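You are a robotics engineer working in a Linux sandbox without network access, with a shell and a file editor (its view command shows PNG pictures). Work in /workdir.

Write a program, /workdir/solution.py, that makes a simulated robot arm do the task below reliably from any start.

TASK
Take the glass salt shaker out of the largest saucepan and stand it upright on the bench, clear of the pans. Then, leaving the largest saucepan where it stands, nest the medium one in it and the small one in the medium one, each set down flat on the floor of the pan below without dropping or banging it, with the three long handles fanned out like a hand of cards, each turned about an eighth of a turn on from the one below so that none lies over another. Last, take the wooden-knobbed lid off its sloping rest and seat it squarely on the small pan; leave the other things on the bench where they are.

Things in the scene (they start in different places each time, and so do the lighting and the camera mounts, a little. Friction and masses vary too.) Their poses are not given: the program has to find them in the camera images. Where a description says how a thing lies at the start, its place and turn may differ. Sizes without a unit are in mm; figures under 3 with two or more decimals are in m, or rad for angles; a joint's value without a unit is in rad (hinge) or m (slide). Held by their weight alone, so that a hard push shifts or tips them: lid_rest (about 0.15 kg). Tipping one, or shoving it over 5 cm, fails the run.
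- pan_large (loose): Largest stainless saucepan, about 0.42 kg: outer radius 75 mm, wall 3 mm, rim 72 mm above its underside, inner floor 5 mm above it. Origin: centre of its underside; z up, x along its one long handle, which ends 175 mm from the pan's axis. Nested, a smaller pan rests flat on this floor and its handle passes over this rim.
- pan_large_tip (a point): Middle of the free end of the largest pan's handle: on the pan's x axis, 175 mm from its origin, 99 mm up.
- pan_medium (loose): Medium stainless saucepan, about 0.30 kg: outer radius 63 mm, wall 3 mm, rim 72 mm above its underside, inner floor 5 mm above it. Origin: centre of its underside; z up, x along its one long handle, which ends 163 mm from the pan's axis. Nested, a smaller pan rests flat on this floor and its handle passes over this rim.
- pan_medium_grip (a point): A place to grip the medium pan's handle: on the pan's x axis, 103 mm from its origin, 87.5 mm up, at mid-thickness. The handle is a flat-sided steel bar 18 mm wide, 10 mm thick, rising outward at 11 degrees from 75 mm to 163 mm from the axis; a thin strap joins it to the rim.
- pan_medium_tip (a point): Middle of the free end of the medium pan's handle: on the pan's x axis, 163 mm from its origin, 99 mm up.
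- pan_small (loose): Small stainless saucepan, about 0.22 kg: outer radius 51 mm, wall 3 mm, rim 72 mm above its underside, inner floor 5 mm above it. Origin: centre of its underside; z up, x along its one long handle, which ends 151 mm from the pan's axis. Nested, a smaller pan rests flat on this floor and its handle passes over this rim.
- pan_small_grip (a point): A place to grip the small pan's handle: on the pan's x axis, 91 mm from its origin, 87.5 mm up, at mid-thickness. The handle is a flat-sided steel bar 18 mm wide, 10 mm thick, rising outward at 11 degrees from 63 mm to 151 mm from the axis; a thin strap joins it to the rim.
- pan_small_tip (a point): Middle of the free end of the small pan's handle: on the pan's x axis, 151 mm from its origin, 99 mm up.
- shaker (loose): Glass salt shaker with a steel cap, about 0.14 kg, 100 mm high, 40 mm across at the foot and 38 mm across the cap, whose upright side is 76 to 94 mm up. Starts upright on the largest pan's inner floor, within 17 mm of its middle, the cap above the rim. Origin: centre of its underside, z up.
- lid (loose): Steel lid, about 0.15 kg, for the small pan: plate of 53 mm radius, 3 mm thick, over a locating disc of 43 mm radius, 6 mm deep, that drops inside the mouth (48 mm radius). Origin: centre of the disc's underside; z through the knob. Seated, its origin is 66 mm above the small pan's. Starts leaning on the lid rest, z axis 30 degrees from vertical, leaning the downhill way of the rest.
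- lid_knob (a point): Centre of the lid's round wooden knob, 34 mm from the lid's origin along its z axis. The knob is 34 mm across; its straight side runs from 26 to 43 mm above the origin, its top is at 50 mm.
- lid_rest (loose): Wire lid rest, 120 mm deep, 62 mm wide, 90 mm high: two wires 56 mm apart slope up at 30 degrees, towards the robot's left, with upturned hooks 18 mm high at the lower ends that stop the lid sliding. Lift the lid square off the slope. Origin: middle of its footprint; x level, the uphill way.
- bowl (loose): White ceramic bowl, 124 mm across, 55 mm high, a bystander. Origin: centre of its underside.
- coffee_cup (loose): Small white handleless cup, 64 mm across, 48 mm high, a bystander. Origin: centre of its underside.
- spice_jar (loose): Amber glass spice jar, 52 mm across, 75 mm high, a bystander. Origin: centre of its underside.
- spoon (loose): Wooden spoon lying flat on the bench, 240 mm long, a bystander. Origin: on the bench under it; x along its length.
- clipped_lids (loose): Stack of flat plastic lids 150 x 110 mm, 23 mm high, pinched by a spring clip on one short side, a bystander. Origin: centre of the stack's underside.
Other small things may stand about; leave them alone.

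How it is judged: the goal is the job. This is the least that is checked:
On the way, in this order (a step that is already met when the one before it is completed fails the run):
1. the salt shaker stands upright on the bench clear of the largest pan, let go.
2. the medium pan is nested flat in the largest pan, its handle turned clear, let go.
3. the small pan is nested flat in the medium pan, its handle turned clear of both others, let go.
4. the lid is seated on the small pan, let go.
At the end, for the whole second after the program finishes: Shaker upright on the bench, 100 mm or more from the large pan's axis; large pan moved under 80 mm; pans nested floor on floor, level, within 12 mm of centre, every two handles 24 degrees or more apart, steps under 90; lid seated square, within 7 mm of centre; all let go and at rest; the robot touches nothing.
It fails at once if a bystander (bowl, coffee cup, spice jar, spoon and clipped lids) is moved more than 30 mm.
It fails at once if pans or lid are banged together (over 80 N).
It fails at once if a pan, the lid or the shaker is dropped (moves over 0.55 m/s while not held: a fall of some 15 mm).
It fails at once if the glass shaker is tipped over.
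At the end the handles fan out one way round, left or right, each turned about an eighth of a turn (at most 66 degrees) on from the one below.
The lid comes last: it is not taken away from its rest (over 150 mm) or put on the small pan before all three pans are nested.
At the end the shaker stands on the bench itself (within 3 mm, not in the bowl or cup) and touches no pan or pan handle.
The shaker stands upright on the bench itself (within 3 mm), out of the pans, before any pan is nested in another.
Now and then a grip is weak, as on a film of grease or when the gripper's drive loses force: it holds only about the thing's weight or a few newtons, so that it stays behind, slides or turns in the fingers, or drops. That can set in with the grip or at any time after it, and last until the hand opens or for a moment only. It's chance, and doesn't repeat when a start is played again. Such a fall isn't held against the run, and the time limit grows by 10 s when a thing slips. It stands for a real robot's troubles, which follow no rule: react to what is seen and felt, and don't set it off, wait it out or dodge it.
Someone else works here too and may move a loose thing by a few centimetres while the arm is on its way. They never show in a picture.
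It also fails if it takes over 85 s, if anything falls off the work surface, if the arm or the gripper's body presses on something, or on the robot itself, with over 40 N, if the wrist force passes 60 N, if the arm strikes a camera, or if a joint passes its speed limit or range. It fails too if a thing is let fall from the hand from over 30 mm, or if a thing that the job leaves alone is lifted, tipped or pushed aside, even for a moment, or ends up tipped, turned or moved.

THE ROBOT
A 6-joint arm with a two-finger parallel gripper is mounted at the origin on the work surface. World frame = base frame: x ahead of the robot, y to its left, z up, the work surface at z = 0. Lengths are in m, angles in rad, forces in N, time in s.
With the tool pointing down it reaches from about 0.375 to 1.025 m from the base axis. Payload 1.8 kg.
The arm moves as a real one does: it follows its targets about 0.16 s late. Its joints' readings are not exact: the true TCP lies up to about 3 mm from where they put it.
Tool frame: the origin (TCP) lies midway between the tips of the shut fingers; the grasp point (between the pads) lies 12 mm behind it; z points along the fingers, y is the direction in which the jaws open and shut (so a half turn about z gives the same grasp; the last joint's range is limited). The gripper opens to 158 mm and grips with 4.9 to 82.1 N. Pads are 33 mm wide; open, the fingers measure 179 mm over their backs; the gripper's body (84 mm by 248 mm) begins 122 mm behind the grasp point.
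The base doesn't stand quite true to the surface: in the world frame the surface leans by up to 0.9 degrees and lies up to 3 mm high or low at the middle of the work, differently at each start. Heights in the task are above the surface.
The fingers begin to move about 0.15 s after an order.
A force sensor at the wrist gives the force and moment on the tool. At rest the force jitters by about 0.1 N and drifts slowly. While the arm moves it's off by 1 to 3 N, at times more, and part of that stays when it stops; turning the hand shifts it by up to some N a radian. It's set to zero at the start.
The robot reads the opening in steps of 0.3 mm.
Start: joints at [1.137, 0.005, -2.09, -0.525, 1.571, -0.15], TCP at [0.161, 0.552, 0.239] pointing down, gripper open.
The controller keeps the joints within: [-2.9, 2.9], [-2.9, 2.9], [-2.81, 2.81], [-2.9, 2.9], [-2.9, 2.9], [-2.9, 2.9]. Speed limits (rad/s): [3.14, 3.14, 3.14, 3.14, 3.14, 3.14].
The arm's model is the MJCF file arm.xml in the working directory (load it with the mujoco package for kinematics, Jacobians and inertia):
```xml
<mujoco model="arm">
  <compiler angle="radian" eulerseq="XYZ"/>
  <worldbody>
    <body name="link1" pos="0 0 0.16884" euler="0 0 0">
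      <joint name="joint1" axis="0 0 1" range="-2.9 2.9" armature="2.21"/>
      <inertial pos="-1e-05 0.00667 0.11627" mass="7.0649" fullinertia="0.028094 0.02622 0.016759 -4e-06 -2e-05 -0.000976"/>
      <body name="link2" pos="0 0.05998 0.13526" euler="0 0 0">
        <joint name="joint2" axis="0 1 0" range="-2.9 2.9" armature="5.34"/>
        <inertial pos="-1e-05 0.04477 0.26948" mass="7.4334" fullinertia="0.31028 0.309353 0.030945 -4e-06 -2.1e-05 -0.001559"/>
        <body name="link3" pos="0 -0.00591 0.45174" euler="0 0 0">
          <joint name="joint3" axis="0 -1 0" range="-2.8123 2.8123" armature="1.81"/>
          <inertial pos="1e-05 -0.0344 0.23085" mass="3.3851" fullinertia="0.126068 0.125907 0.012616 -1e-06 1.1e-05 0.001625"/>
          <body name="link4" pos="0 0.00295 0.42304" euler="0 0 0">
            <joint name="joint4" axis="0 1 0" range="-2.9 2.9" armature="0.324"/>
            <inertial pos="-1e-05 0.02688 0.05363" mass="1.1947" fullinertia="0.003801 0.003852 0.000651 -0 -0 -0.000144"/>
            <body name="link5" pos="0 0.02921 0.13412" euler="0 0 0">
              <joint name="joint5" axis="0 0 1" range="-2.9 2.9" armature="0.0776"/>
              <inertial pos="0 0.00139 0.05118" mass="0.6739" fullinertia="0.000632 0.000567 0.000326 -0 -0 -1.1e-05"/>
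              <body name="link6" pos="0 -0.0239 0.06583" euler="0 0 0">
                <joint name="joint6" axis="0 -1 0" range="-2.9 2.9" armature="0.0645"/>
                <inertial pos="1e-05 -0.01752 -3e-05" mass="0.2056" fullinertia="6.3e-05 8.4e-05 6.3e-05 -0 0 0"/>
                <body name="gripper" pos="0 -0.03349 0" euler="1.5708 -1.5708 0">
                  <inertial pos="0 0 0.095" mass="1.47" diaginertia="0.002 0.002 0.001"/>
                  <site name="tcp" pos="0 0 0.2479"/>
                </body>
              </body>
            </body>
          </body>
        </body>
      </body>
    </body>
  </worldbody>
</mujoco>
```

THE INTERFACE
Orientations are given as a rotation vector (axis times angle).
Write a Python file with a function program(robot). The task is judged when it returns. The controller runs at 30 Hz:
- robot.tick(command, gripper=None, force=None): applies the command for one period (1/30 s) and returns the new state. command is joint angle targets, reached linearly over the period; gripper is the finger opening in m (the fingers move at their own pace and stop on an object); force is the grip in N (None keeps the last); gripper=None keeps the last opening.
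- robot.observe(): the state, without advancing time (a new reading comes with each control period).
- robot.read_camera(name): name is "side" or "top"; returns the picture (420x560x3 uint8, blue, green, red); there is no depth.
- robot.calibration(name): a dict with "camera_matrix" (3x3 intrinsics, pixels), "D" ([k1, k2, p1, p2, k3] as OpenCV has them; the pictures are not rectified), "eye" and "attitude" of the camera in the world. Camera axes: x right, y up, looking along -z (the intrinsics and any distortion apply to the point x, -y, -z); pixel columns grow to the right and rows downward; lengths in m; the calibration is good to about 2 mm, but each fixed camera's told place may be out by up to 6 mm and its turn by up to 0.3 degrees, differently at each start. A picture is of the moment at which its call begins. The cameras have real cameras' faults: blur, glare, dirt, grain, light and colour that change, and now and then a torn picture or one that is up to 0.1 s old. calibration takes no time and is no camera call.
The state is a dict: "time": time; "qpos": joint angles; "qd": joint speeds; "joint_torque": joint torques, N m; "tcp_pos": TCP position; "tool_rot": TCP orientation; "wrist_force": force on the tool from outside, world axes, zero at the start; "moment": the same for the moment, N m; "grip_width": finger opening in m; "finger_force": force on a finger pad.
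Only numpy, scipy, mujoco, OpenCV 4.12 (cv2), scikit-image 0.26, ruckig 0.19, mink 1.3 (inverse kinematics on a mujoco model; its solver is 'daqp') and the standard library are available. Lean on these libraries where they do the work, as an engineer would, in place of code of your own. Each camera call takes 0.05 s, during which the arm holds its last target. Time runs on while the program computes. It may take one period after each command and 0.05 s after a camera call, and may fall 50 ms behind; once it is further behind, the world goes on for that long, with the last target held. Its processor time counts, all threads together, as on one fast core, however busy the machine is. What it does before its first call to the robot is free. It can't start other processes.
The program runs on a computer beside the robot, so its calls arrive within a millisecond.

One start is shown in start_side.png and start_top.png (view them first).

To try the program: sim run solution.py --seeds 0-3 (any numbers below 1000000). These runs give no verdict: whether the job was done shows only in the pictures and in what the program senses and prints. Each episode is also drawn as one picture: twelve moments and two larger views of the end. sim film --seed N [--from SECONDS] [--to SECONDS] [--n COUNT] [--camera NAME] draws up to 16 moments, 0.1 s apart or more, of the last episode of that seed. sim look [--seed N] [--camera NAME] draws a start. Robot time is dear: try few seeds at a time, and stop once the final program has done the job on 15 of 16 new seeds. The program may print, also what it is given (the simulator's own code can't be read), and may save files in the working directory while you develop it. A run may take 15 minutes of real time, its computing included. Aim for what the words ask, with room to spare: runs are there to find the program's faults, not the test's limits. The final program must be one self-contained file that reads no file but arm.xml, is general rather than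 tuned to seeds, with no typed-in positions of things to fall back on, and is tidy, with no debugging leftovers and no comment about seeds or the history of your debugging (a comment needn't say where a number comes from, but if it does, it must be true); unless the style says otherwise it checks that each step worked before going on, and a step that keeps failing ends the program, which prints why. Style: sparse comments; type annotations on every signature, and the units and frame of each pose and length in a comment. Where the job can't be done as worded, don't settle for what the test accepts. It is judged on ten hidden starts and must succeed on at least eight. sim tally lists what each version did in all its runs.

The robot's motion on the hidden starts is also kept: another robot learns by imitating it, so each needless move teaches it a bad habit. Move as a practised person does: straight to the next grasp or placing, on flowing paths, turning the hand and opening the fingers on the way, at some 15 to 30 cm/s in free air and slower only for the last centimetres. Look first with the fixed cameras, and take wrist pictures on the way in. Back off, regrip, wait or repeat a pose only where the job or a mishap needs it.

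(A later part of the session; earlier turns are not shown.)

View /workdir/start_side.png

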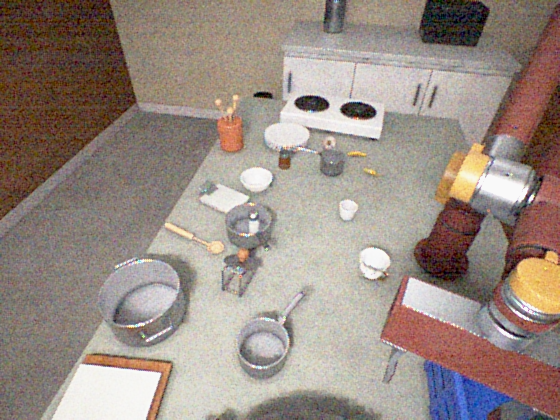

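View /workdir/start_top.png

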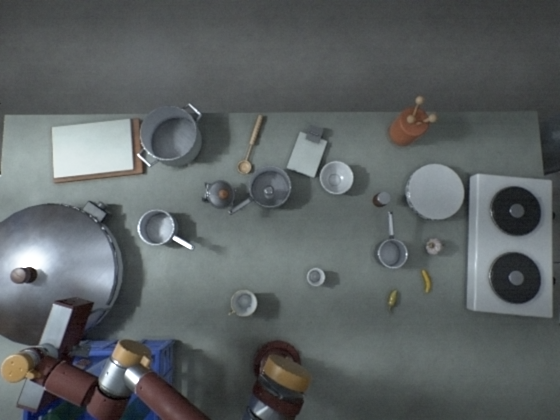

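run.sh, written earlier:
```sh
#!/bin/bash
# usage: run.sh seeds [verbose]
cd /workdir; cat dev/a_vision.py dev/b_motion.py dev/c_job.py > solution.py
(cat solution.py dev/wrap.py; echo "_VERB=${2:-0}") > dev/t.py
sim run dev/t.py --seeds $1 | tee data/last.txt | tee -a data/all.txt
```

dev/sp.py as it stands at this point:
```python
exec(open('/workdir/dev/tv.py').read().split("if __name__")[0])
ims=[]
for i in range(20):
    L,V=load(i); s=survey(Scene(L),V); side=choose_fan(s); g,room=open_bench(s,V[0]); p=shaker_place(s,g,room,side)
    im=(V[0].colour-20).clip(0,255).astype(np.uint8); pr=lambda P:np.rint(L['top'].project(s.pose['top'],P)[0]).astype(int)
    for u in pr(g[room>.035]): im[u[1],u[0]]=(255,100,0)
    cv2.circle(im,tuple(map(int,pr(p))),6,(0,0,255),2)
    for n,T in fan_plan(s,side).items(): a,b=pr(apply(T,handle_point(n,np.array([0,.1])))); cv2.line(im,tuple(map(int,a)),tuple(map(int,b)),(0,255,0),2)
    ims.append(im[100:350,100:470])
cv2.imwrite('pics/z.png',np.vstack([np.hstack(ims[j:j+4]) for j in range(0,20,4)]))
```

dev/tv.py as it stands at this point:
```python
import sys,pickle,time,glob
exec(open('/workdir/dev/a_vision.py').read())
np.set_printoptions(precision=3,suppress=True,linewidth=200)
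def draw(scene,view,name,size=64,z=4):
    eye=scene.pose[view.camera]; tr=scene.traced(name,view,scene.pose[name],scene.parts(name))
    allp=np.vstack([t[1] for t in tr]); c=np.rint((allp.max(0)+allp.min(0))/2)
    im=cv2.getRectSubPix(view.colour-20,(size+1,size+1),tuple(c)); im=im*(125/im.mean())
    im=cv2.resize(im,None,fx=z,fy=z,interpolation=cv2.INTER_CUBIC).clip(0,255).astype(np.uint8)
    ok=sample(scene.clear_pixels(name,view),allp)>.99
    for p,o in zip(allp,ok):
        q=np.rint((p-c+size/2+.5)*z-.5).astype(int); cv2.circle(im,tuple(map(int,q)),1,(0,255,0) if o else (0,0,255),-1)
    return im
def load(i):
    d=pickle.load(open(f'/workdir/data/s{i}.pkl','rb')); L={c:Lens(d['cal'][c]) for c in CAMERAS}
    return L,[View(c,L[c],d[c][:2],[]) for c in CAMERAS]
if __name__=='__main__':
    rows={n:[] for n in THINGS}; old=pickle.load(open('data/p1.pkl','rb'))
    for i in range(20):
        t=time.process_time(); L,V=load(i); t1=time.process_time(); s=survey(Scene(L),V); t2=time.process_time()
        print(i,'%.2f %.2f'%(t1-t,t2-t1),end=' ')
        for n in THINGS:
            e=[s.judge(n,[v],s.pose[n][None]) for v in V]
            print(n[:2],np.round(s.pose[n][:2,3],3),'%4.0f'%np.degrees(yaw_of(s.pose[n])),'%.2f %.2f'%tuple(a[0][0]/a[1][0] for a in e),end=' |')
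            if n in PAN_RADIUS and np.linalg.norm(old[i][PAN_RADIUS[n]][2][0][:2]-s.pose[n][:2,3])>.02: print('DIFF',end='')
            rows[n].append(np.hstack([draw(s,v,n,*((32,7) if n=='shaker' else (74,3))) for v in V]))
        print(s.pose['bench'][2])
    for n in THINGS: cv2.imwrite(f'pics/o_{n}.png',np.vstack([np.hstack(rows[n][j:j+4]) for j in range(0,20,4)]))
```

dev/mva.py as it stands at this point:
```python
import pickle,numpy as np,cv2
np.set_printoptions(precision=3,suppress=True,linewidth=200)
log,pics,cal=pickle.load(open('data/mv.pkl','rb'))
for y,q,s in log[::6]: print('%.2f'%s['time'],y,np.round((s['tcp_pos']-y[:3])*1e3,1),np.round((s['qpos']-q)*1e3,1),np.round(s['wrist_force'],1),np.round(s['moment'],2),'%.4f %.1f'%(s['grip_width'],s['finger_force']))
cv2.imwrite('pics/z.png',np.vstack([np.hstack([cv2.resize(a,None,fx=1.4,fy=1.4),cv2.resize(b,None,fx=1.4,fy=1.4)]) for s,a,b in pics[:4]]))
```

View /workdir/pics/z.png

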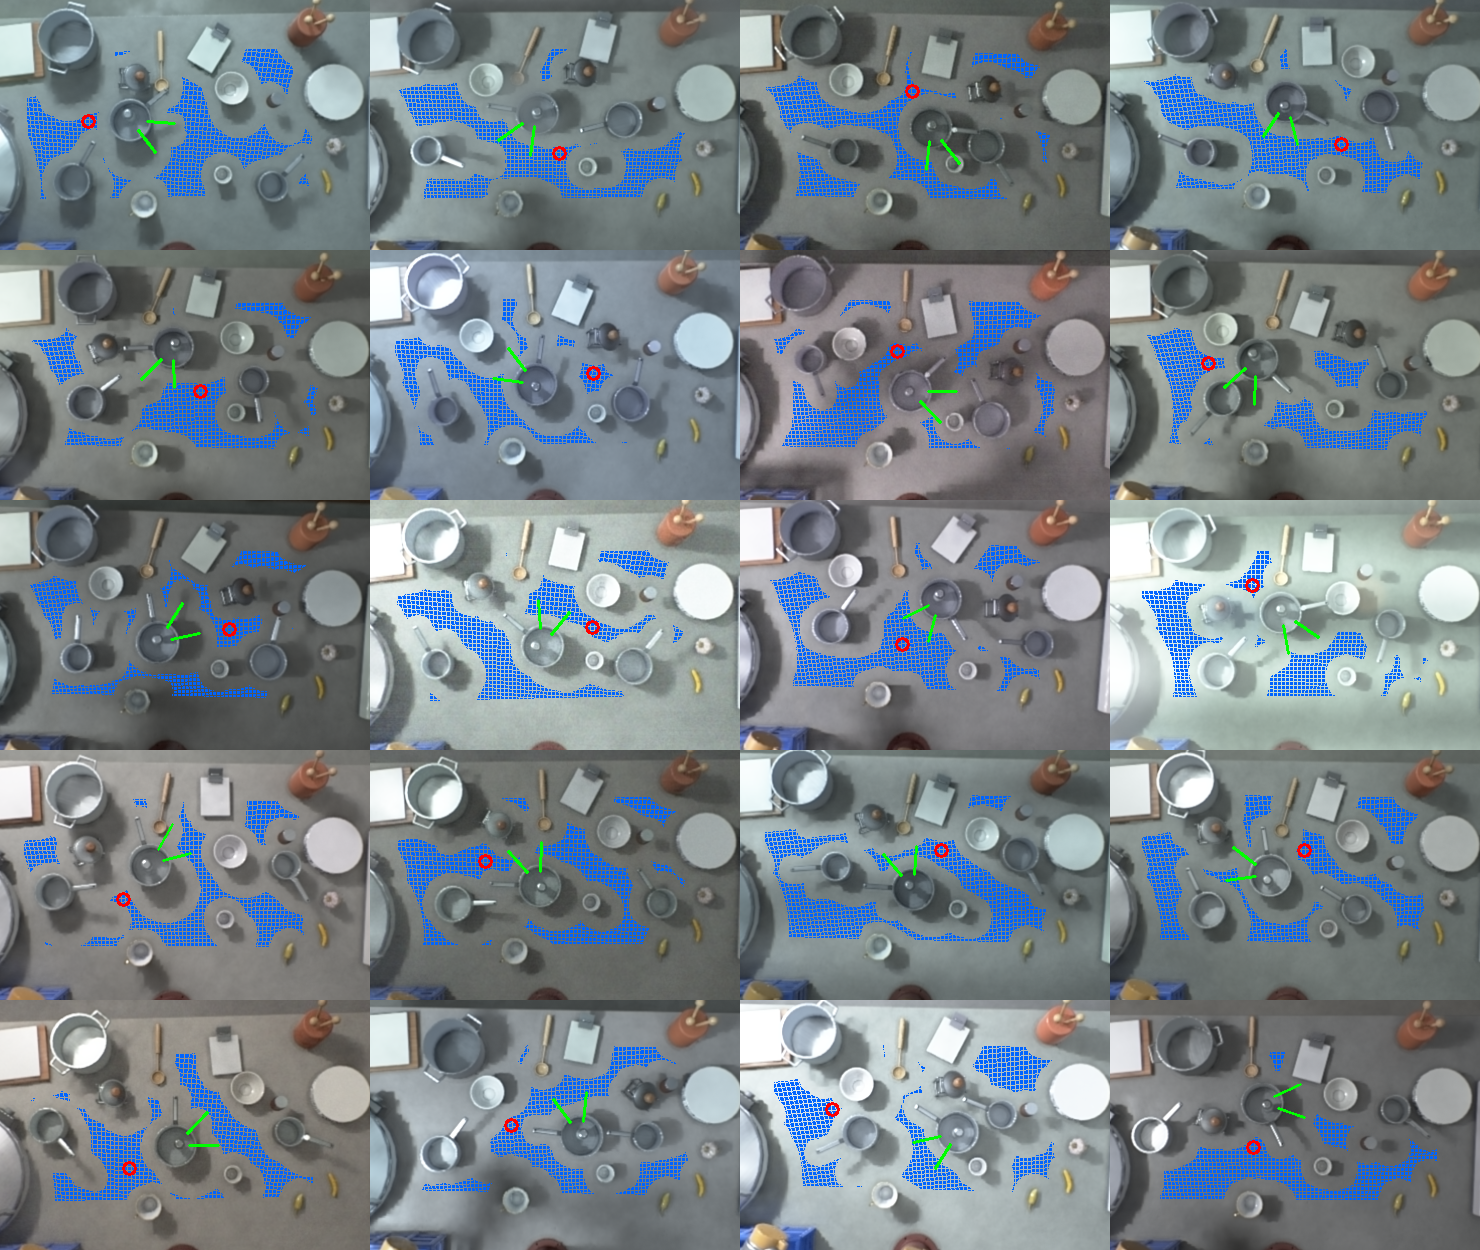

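```bash
cd /workdir; time dev/run.sh 3 1
```

```text
seed 3: ran (32.52 s, 0.28 s of it while the program computed)
  peaks (forces smoothed over 0.04 s; joint_speed as a share of its limit): {'wrist_N': 7.46, 'joint_speed': 0.62}; upsets: ['pan_medium was moved 25 mm at 6.1 s']
  printed:
    LOG 600193064779
      0.48 surveyed fan -1 {'large': (0.571, 0.017, -119), 'medium': (0.561, -0.327, -168), 'small': (0.379, 0.324, 68), 'shaker': (0.554, 0.02, 0), 'lid': (0.663, 0.253, 83)}
      0.48 > pick shaker 1.28685583688876
      2.92    measure large bench top ev 1.36/2.59 d [-0.3 -0.4 -0.2] [-0.   0.   0.1] cam [-0.1  0.   0.5]
      2.92    measure large bench side ev 1.56/3.56 d [0.2 0.5 0.2] [ 0.1  0.  -0.1] cam [ 0.2 -0.6 -0.2]
      2.92   follow ['shaker', 'large'] True [0.  0.1 0.1]  138 ms
      2.92    measure shaker large top ev 0.75/1.50 d [-0.2  0.9 -0.1] [-0. -0.  0.] cam [ 0.  -0.2  0.5]
      2.92    measure shaker large side ev 1.25/2.36 d [ 0.3 -0.9  0.3] [-0.   0.1  0. ] cam [-0.   0.2 -0.4]
      2.92   follow ['shaker'] True [ 0.  -0.   0.2]  82 ms
      4.43    measure shaker hand side ev 0.75/1.26 d [ 0.2 -0.4  0.4] [ 0.1 -0.1  0.2] cam [-1.9  0.5 -0.3]
      4.43 > carry shaker 1.28685583688876
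      6.10 > set_down shaker
      7.83   settle shaker [-129.9 -195.8   -1. ] [ 0.  -0.1]
      7.83 > let_go
      8.03 > pick medium 0.20706442682301773
      9.30    measure medium bench top ev 0.49/0.85 d [-2.  -3.3 -0. ] [-0.  0.  0.] cam [ 0. -0.  0.]
      9.30    measure medium bench side ev 1.29/3.30 d [0.8 1.  0.1] [0.  0.  0.6] cam [ 0.3 -0.2 -0.1]
      9.30   follow ['medium'] True [-13.2  21.6   0.1] MOVED 148 ms
     11.02    measure medium hand side ev 1.35/3.44 d [ 3.1 -0.   0.9] [ 0.3  0.7 -0.1] cam [ 0.4 -1.2  0.2]
     11.02 > carry medium 0.2772058735395255
     12.82    measure large bench top ev 0.87/1.59 d [-0.2 -0.4 -0.1] [-0. -0.  0.] cam [-0.   0.1  0.3]
     12.82    measure large bench side ev 1.95/4.15 d [-0.1  0.4  0.2] [0.1 0.  0. ] cam [ 0.2 -0.5 -0.2]
     12.82   follow ['large'] True [-0.3 -0.   0.1]  113 ms
     13.75    measure medium hand side ev 1.21/3.64 d [ 1.6  1.2 -1. ] [-0.  -0.2  0.2] cam [-0.7 -1.8  0. ]
     13.75 > set_down medium
     15.28   settle medium [-0.6  1.9  1.7] [-0.2  0. ]
     15.28 > let_go
     15.48 > pick small 1.1938657074349563
     17.55    measure small bench top ev 0.13/0.29 d [0. 0. 0.] [0. 0. 0.] cam [0. 0. 0.]
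     17.55    measure small bench side ev 1.81/4.04 d [-0.3 -0.2 -0.2] [-0.   0.  -0.2] cam [-0.1  0.2  0.4]
     17.55   follow ['small'] True [-0.3 -0.2 -0.2]  110 ms
     19.13    measure small hand side ev 0.31/0.54 d [ 0.  -0.2 -0.1] [ 0. -0. -0.] cam [-0.9  0.3  0.3]
     19.13 > carry small 2.6357492788122956
     21.03    measure medium large top ev 1.47/2.99 d [ 0.1 -1.5  0. ] [ 0.   0.  -0.8] cam [ 0.2 -0.2 -0.1]
     21.03    measure medium large side ev 0.03/0.05 d [0. 0. 0.] [0. 0. 0.] cam [0. 0. 0.]
     21.03   follow ['large', 'medium'] True [0.1 0.2 0. ]  159 ms
     21.83    measure small hand side ev 0.61/2.37 d [-2.9  2.1 -2.9] [ 0.1 -1.1  0.1] cam [0.2 1.3 0.4]
     21.83 > set_down small
     23.10   settle small [-2.7  1.3  6.1] [-0.2 -0.2]
     23.10 > let_go
     23.30 > pick lid 1.4466717998807663
     24.63    measure lid rest top ev 0.44/2.01 d [ 0.2  0.3 -0. ] [ 0.1 -0.   0.2] cam [-0.1 -0.   0.1]
     24.63    measure lid rest side ev 1.08/3.50 d [-0.4 -0.3  0.1] [ 0.  -0.1  0.1] cam [-0.   0.1  0.2]
     24.63   follow ['lid'] True [-0.1 -0.   0.1]  129 ms
     26.25    measure lid hand side ev 0.25/1.14 d [-0.  -0.2 -0.2] [ 0.   0.1 -0. ] cam [-0.1  0.1  0.2]
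     26.25 > carry lid 1.4466717998807663
     27.72    measure small medium top ev 0.38/0.76 d [-1.1  0.7 -0.1] [-0. -0.  0.] cam [0.3 0.  0.4]
     27.72    measure small medium side ev 0.88/2.40 d [-1.1  0.6 -0.2] [ 0. -0. -0.] cam [0.  0.4 0.1]
     27.72   follow ['large', 'medium', 'small'] True [ 0.7  0.5 -0.1]  217 ms
     28.58    measure lid hand side ev 0.36/1.15 d [-0.  -1.7 -0.2] [-0.   0.6  0. ] cam [-0.  -0.2 -0.7]
     28.58 > set_down lid
     29.85   settle lid [-2.1 -0.6 -2. ] [-0.  -0.3]
     29.85 > let_go
     31.12 end
seed 3 drawn, picture: /workdir/pics/film_22_3.png
1 run

real	2m33.810s
user	0m0.110s
sys	0m0.059s
```

View /workdir/pics/film_22_3.png

```bash
cd /workdir; cat > dev/an.py <<'E'
import sys
exec(open('/workdir/solution.py').read()); exec(open('/workdir/dev/tv.py').read().split("if __name__")[0].replace("exec(open('/workdir/dev/a_vision.py').read())",""))
def get(tag): return pickle.load(open(glob.glob(f'/workdir/data/r_*{tag}*.pkl')[0],'rb'))
def mkview(cam,K,col,arm):
    l=Lens.__new__(Lens); l.matrix=K; l.maps=np.meshgrid(np.arange(col.shape[1],dtype=np.float32),np.arange(col.shape[0],dtype=np.float32)); return View(cam,l,[col-20],arm)
def mkscene(d): s=Scene.__new__(Scene); s.__dict__=copy.deepcopy(d); return s
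def tile(ims,n,f):
    while len(ims)%n: ims.append(0*ims[0])
    cv2.imwrite(f,np.vstack([np.hstack(ims[j:j+n]) for j in range(0,len(ims),n)]))
if __name__=='__main__':
    L=get(sys.argv[1]); mode=sys.argv[2]; a,b=(map(float,sys.argv[3:5]) if len(sys.argv)>3 else (0,99))
    if mode=='e': print('\n'.join(e for e in L['ev'] if a<=float(e[:6])<=b))
    if mode=='p':
        ims=[]
        for t,n,cam,K,col,arm,s0,s1 in L['looks']:
            if a<=t<=b:
                im=draw(mkscene(s1),mkview(cam,K,col,arm),n,80,4); cv2.putText(im,'%.1f %s'%(t,n),(4,16),0,.5,(0,255,255)); ims.append(im)
        tile(ims,5,'pics/z.png')
    if mode=='f':
        for s in L['states'][::int(sys.argv[5]) if len(sys.argv)>5 else 1]:
            if a<=s['time']<=b: print('%.2f'%s['time'],np.round(s['tcp_pos']*1e3,1),np.round(s['wrist_force'],1),np.round(s['moment'],2),'%.1f %.1f'%(s['grip_width']*1e3,s['finger_force']))
E
python dev/an.py 600193064779 p; for r in "6.6 8.2" "10.5 12.2" "14.4 15.7" "22.4 23.4" "29.2 30.1"; do python dev/an.py 600193064779 f $r 2; echo; done
```

View /workdir/pics/z.png

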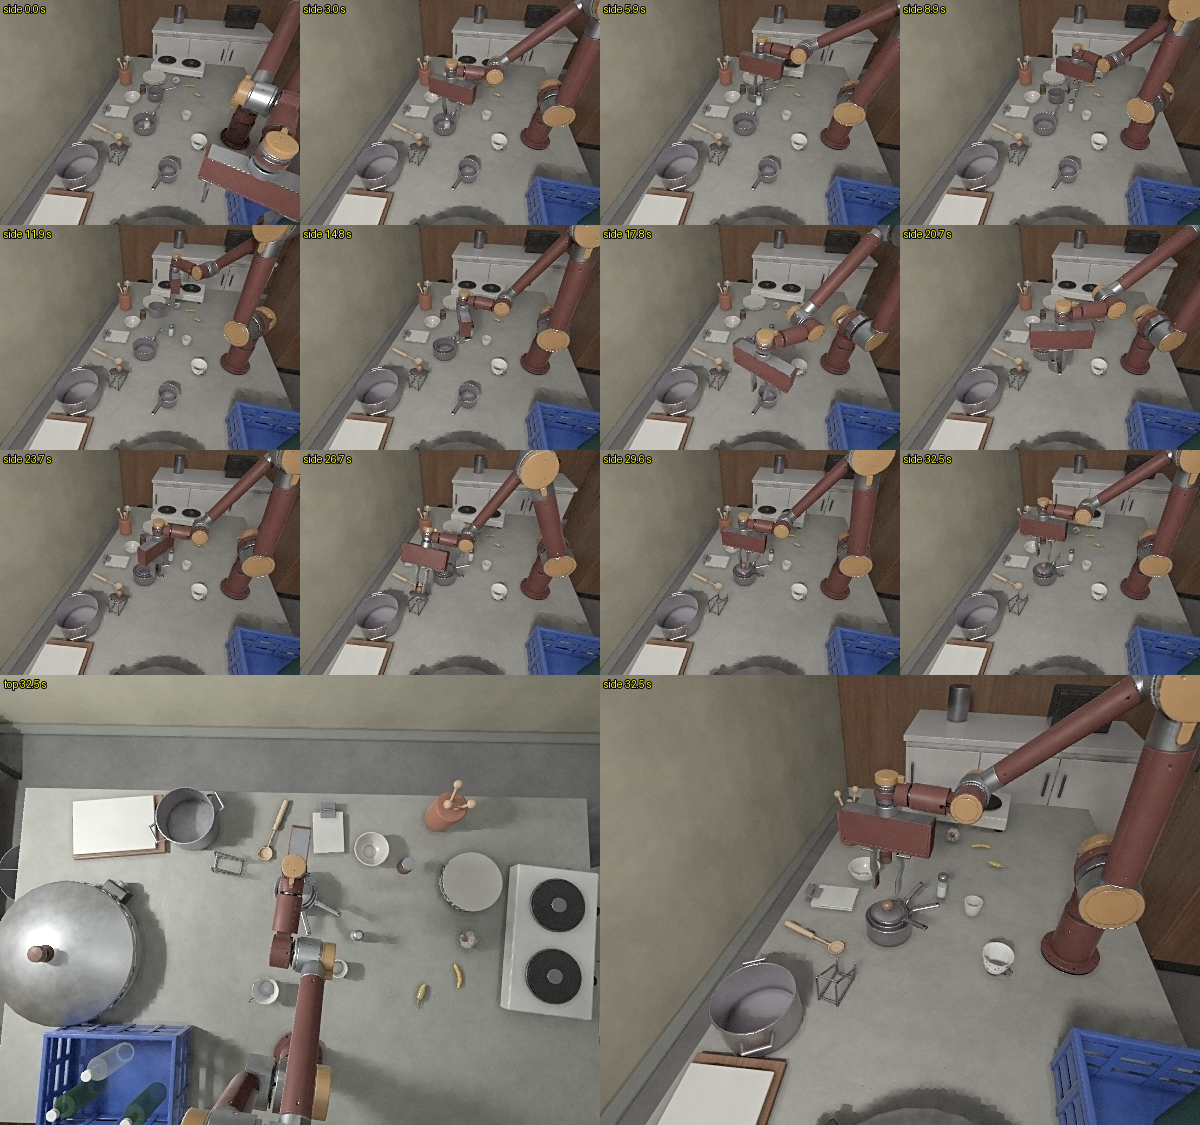

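```text
6.60 [ 420.  -194.1  183.8] [-0.2 -1.   1.4] [-0.1   0.07  0.01] 37.0 25.0
6.67 [ 419.2 -194.2  171.1] [ 0.2  1.4 -1.7] [0.04 0.04 0.  ] 37.0 25.0
6.73 [ 418.8 -194.5  157.9] [ 0.4  0.4 -1.2] [-0.    0.04  0.01] 37.0 25.0
6.80 [ 419.  -194.6  144.7] [ 0.5  0.  -2. ] [ 0.01  0.03 -0.01] 37.0 25.0
6.87 [ 419.1 -194.8  131.5] [ 0.4 -0.2 -2.3] [-0.    0.02 -0.  ] 37.0 25.0
6.93 [ 419.2 -194.9  118.3] [ 0.6 -0.2 -1.9] [0.01 0.01 0.01] 37.0 25.0
7.00 [ 419.  -194.8  105.8] [ 0.9 -0.2 -2.3] [0.01 0.02 0.  ] 37.0 25.0
7.07 [ 418.6 -194.5   94.9] [ 0.4 -0.5 -2. ] [0.03 0.02 0.01] 37.0 25.0
7.13 [ 418.3 -194.3   86.9] [ 0.9  0.1 -4.2] [0.01 0.03 0.  ] 37.0 25.0
7.20 [ 418.3 -194.3   82. ] [-0.2 -0.1 -2.7] [ 0.04  0.04 -0.01] 37.0 25.0
7.27 [ 419.  -194.7   79.8] [ 0.  -0.1 -2. ] [ 0.    0.02 -0.01] 37.0 25.0
7.33 [ 419.6 -195.    78.5] [-0.3 -0.4 -1.1] [-0.    0.01 -0.  ] 37.0 25.0
7.40 [ 419.6 -195.    77.1] [-0.2 -0.1 -1.6] [0.02 0.03 0.  ] 37.0 25.0
7.47 [ 419.4 -194.8   75.7] [ 0.   0.2 -1.2] [ 0.02  0.02 -0.01] 37.0 25.0
7.53 [ 419.2 -194.7   74.3] [ 0.5 -0.3 -1.6] [0.01 0.03 0.  ] 37.0 25.0
7.60 [ 419.1 -194.6   73. ] [-0.1 -0.3 -1.2] [ 0.01  0.03 -0.  ] 37.0 25.0
7.67 [ 419.  -194.5   71.8] [-0.2 -0.4 -1.2] [ 0.02  0.02 -0.01] 37.0 25.0
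7.73 [ 418.9 -194.4   70.6] [ 0.1 -0.3 -1.2] [ 0.01  0.02 -0.  ] 37.0 25.0
7.80 [ 418.8 -194.4   69.5] [-0.3 -0.7 -1.3] [ 0.02  0.02 -0.  ] 37.0 25.0
7.87 [ 419.4 -194.9   69.1] [-0.9 -0.3  2.3] [0.12 0.23 0.01] 37.0 25.0
7.93 [ 420.2 -195.5   69.1] [-1.3  0.4  6.7] [0.26 0.41 0.  ] 37.0 25.0
8.00 [ 420.1 -195.2   69. ] [ 0.4 -0.5  1.6] [-0.06 -0.06  0.  ] 38.1 0.0
8.07 [ 418.9 -194.8   68.1] [-0.7 -0.4 -1.4] [-0.01  0.13  0.  ] 51.1 0.0
8.13 [ 419.8 -194.8   68.6] [ 0.3 -0.1  0.3] [ 0.05 -0.05 -0.  ] 60.2 0.0
8.20 [ 419.5 -195.2   68.6] [-0.5 -1.2  0.1] [-0.08  0.01  0.  ] 62.4 0.0

10.50 [ 441.1 -324.    74.5] [-0.5 -0.9 -0.2] [-0.01  0.04 -0.  ] 51.1 0.0
10.57 [ 441.5 -324.3   74.2] [ 0.1 -0.7 -0.2] [-0.    0.01 -0.01] 45.3 0.0
10.63 [ 441.6 -324.5   74.1] [-0.1 -0.8 -0.2] [0.   0.02 0.  ] 37.8 0.0
10.70 [ 441.6 -324.4   73.9] [-0.  -1.1 -0.2] [-0.02  0.05 -0.01] 30.1 0.0
10.77 [ 441.8 -324.    73.8] [-0.3 -1.4 -0.1] [-0.11  0.09  0.  ] 22.1 0.1
10.83 [ 442.3 -323.4   73.8] [ 0.5 -1.   0.6] [-0.25 -0.14 -0.13] 17.7 74.6
10.90 [ 442.2 -323.5   73.7] [-0.7 -1.4  1.7] [ 0.05  0.15 -0.01] 17.7 74.6
10.97 [ 442.4 -323.5   73.8] [-0.3 -1.5  1.5] [-0.11  0.28 -0.03] 17.7 74.6
11.08 [ 442.3 -323.6   73.7] [-0.9 -1.5  2.8] [-0.09  0.39 -0.02] 17.7 74.7
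11.15 [ 442.4 -323.6   73.7] [-1.1 -1.7  3. ] [-0.1   0.41 -0.02] 17.7 74.7
11.22 [ 442.3 -323.5   73.7] [-0.9 -2.   2.3] [-0.17  0.35 -0.03] 17.7 74.6
11.28 [ 441.3 -321.9   74. ] [ 0.9 -2.  -3.8] [-0.22 -0.06 -0.04] 17.7 74.6
11.35 [ 438.1 -318.5   76.3] [ 0.4  0.3 -5.3] [0.08 0.43 0.04] 17.7 74.6
11.42 [ 436. -317.   83.] [-0.6 -0.1 -6.1] [0.05 0.6  0.03] 17.7 74.6
11.48 [ 437.1 -317.5   94.5] [-0.8 -0.1 -5.2] [-0.02  0.32  0.  ] 17.7 74.6
11.55 [ 438.1 -318.7  107.8] [ 0.2 -0.9 -3.1] [-0.14  0.28 -0.02] 17.7 74.6
11.62 [ 438.3 -319.   121. ] [ 0.8 -0.8 -4. ] [-0.12  0.33 -0.02] 17.7 74.6
11.68 [ 438.4 -318.8  134. ] [ 0.6 -0.5 -3.7] [-0.04  0.31  0.01] 17.7 74.6
11.75 [ 438.2 -319.   147.1] [ 0.7 -0.7 -4.6] [-0.11  0.36 -0.02] 17.7 74.6
11.82 [ 438.5 -319.   160.3] [-0.3 -1.2 -4.9] [-0.11  0.35 -0.02] 17.7 74.6
11.88 [ 439.  -318.5  172.9] [ 2.  -1.1 -2.6] [-0.15  0.31 -0.02] 17.7 74.6
11.95 [ 439.5 -316.8  183.9] [ 0.9 -1.  -3. ] [-0.23  0.34 -0.02] 17.7 74.6
12.02 [ 440.1 -312.5  192.3] [ 0.8 -2.6 -2.6] [-0.3   0.31 -0.04] 17.7 74.6
12.08 [ 440.8 -304.9  197.5] [-1.1 -1.6 -3.9] [-0.18  0.5  -0.03] 17.7 74.6
12.15 [ 443.4 -295.5  202.6] [ 0.3 -2.7 -2.8] [-0.29  0.3  -0.04] 17.7 74.6

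14.42 [463.9 -10.6 123.3] [ 0.2 -0.1 -3.2] [-0.09  0.31 -0.01] 17.7 74.6
14.48 [464.  -10.8 115.3] [ 0.5 -0.5 -4.3] [-0.13  0.33 -0.02] 17.7 74.6
14.55 [464.1 -10.7 107.4] [ 0.2 -0.6 -3.7] [-0.09  0.32 -0.01] 17.7 74.6
14.62 [463.9 -10.8  99.7] [ 0.5 -1.4 -4. ] [-0.13  0.3  -0.01] 17.7 74.6
14.68 [463.4 -10.7  93.1] [-0.  -1.  -4.5] [-0.12  0.33 -0.01] 17.7 74.6
14.75 [463.  -10.6  88.5] [-0.1  0.3 -4.7] [-0.09  0.38 -0.  ] 17.7 74.6
14.82 [463.3 -11.   86.4] [-0.1 -0.8 -4.2] [-0.1   0.35 -0.01] 17.7 74.6
14.88 [464.1 -11.7  85.6] [ 0.  -1.  -3.4] [-0.12  0.29 -0.02] 17.7 74.6
14.95 [464.6 -12.1  85. ] [ 0.4 -0.6 -3.4] [-0.09  0.28 -0.02] 17.7 74.6
15.02 [464.4 -12.5  83.9] [-0.2 -1.3 -3.7] [-0.15  0.34 -0.02] 17.7 74.6
15.08 [464.2 -12.4  82.8] [-0.1 -1.  -3.6] [-0.08  0.34 -0.01] 17.7 74.6
15.15 [464.  -12.6  81.7] [-0.1 -0.7 -2.8] [-0.1   0.33 -0.  ] 17.7 74.6
15.22 [464.6 -12.7  81.1] [-0.4 -0.7 -1.7] [-0.09  0.18 -0.01] 17.7 74.6
15.28 [465.1 -12.9  80.5] [-1.  -0.6  0.1] [-0.09  0.17  0.01] 17.7 74.6
15.35 [466.1 -13.2  80.3] [-1.1 -0.3  4.5] [-0.08  0.39 -0.01] 17.7 74.6
15.42 [466.4 -13.2  80.3] [ 1.3 -0.8  1.1] [-0.14 -0.25 -0.01] 17.7 74.6
15.48 [465.8 -12.8  79.8] [ 0.6 -0.4  0. ] [ 0.02 -0.01 -0.02] 24.0 0.0
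15.55 [465.5 -12.8  79.6] [ 0.1 -0.7 -1. ] [-0.03  0.07 -0.01] 37.8 0.0
15.62 [466.2 -13.   80.1] [ 0.9 -0.7  0.6] [-0.04 -0.04 -0.01] 42.2 0.0
15.68 [465.2 -12.7  79.5] [ 0.7 -0.5 -1. ] [ 0.    0.01 -0.01] 43.3 0.0

22.43 [491.7  60.1 135.2] [-1.3 -0.3 -1.8] [ 0.1   0.23 -0.  ] 17.7 70.0
22.50 [491.8  60.  127.3] [-1.5 -0.2 -1.6] [0.08 0.24 0.01] 17.7 70.0
22.57 [491.9  60.1 119.3] [-1.2  0.1 -1.6] [0.1  0.23 0.01] 17.7 70.0
22.63 [492.   60.  111.4] [-0.8  0.  -1.5] [0.09 0.22 0.02] 17.7 70.0
22.70 [491.7  60.  103.8] [-0.9 -0.1 -1.8] [0.1  0.22 0.  ] 17.7 70.0
22.77 [491.2  60.   97.6] [-0.5  0.8 -3.7] [ 0.08  0.25 -0.01] 17.7 70.0
22.83 [491.   59.8  93.6] [-1.  -0.2 -3.4] [ 0.1   0.26 -0.01] 17.7 70.0
22.90 [491.3  59.7  91.8] [-1.4  0.3 -2.3] [0.09 0.29 0.01] 17.7 70.0
22.97 [492.2  59.4  91.2] [-0.9  0.1 -0.7] [ 0.03  0.15 -0.01] 17.7 70.0
23.03 [492.7  59.3  90.6] [-1.   0.2  0.4] [-0.01  0.08  0.  ] 17.7 70.0
23.10 [493.2  59.2  90. ] [-2.   0.7  2. ] [-0.08  0.01 -0.02] 17.7 70.0
23.17 [493.6  59.   89.4] [-1.9  0.5  4.1] [-0.15 -0.13 -0.01] 17.7 70.0
23.23 [493.7  58.9  89.4] [-1.2  0.5  3.3] [-0.19 -0.28  0.01] 17.7 70.0
23.30 [493.1  59.3  88.7] [ 0.5  0.7 -0. ] [0.07 0.01 0.01] 24.0 0.0
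23.37 [492.1  59.1  88.1] [-1.7 -0.7 -1.1] [-0.05  0.24 -0.  ] 37.8 0.0

29.25 [570.2  16.3 103.5] [ 0.1  0.6 -1.4] [-0.    0.04  0.01] 33.4 35.0
29.32 [570.6  16.2 102.8] [-0.1  0.1 -1. ] [-0.03  0.03  0.01] 33.4 35.0
29.38 [570.6  16.3 101.9] [-0.1  0.2 -1.1] [-0.01  0.05 -0.  ] 33.4 35.0
29.45 [570.5  16.3 100.8] [ 0.1  0.2 -1.2] [-0.02  0.05  0.01] 33.4 35.0
29.52 [570.4  16.3  99.8] [-0.2 -0.2 -1.7] [-0.03  0.04 -0.01] 33.4 35.0
29.58 [570.4  16.3  98.8] [-0.   0.3 -1.6] [-0.01  0.05 -0.01] 33.4 35.0
29.65 [570.4  16.3  97.7] [-0.   0.1 -2. ] [-0.03  0.05 -0.01] 33.4 35.0
29.72 [570.4  16.3  96.7] [-0.   0.2 -1.5] [-0.    0.05 -0.  ] 33.4 35.0
29.78 [570.4  16.4  95.7] [-0.2  0.6 -0.6] [ 0.02  0.18 -0.02] 33.4 35.0
29.85 [571.1  16.2  95.4] [-1.3  0.4  3.3] [ 0.01  0.68 -0.01] 33.4 35.0
29.92 [571.9  16.1  95.3] [-1.6  0.2  8. ] [ 0.04  1.1  -0.02] 33.4 35.0
29.98 [572.1  16.   95.3] [-1.6  0.2  6.6] [ 0.04  0.83 -0.01] 33.4 35.0
30.05 [571.6  16.4  94.6] [0.9 0.9 0. ] [ 0.06 -0.03  0.  ] 39.7 0.0
```

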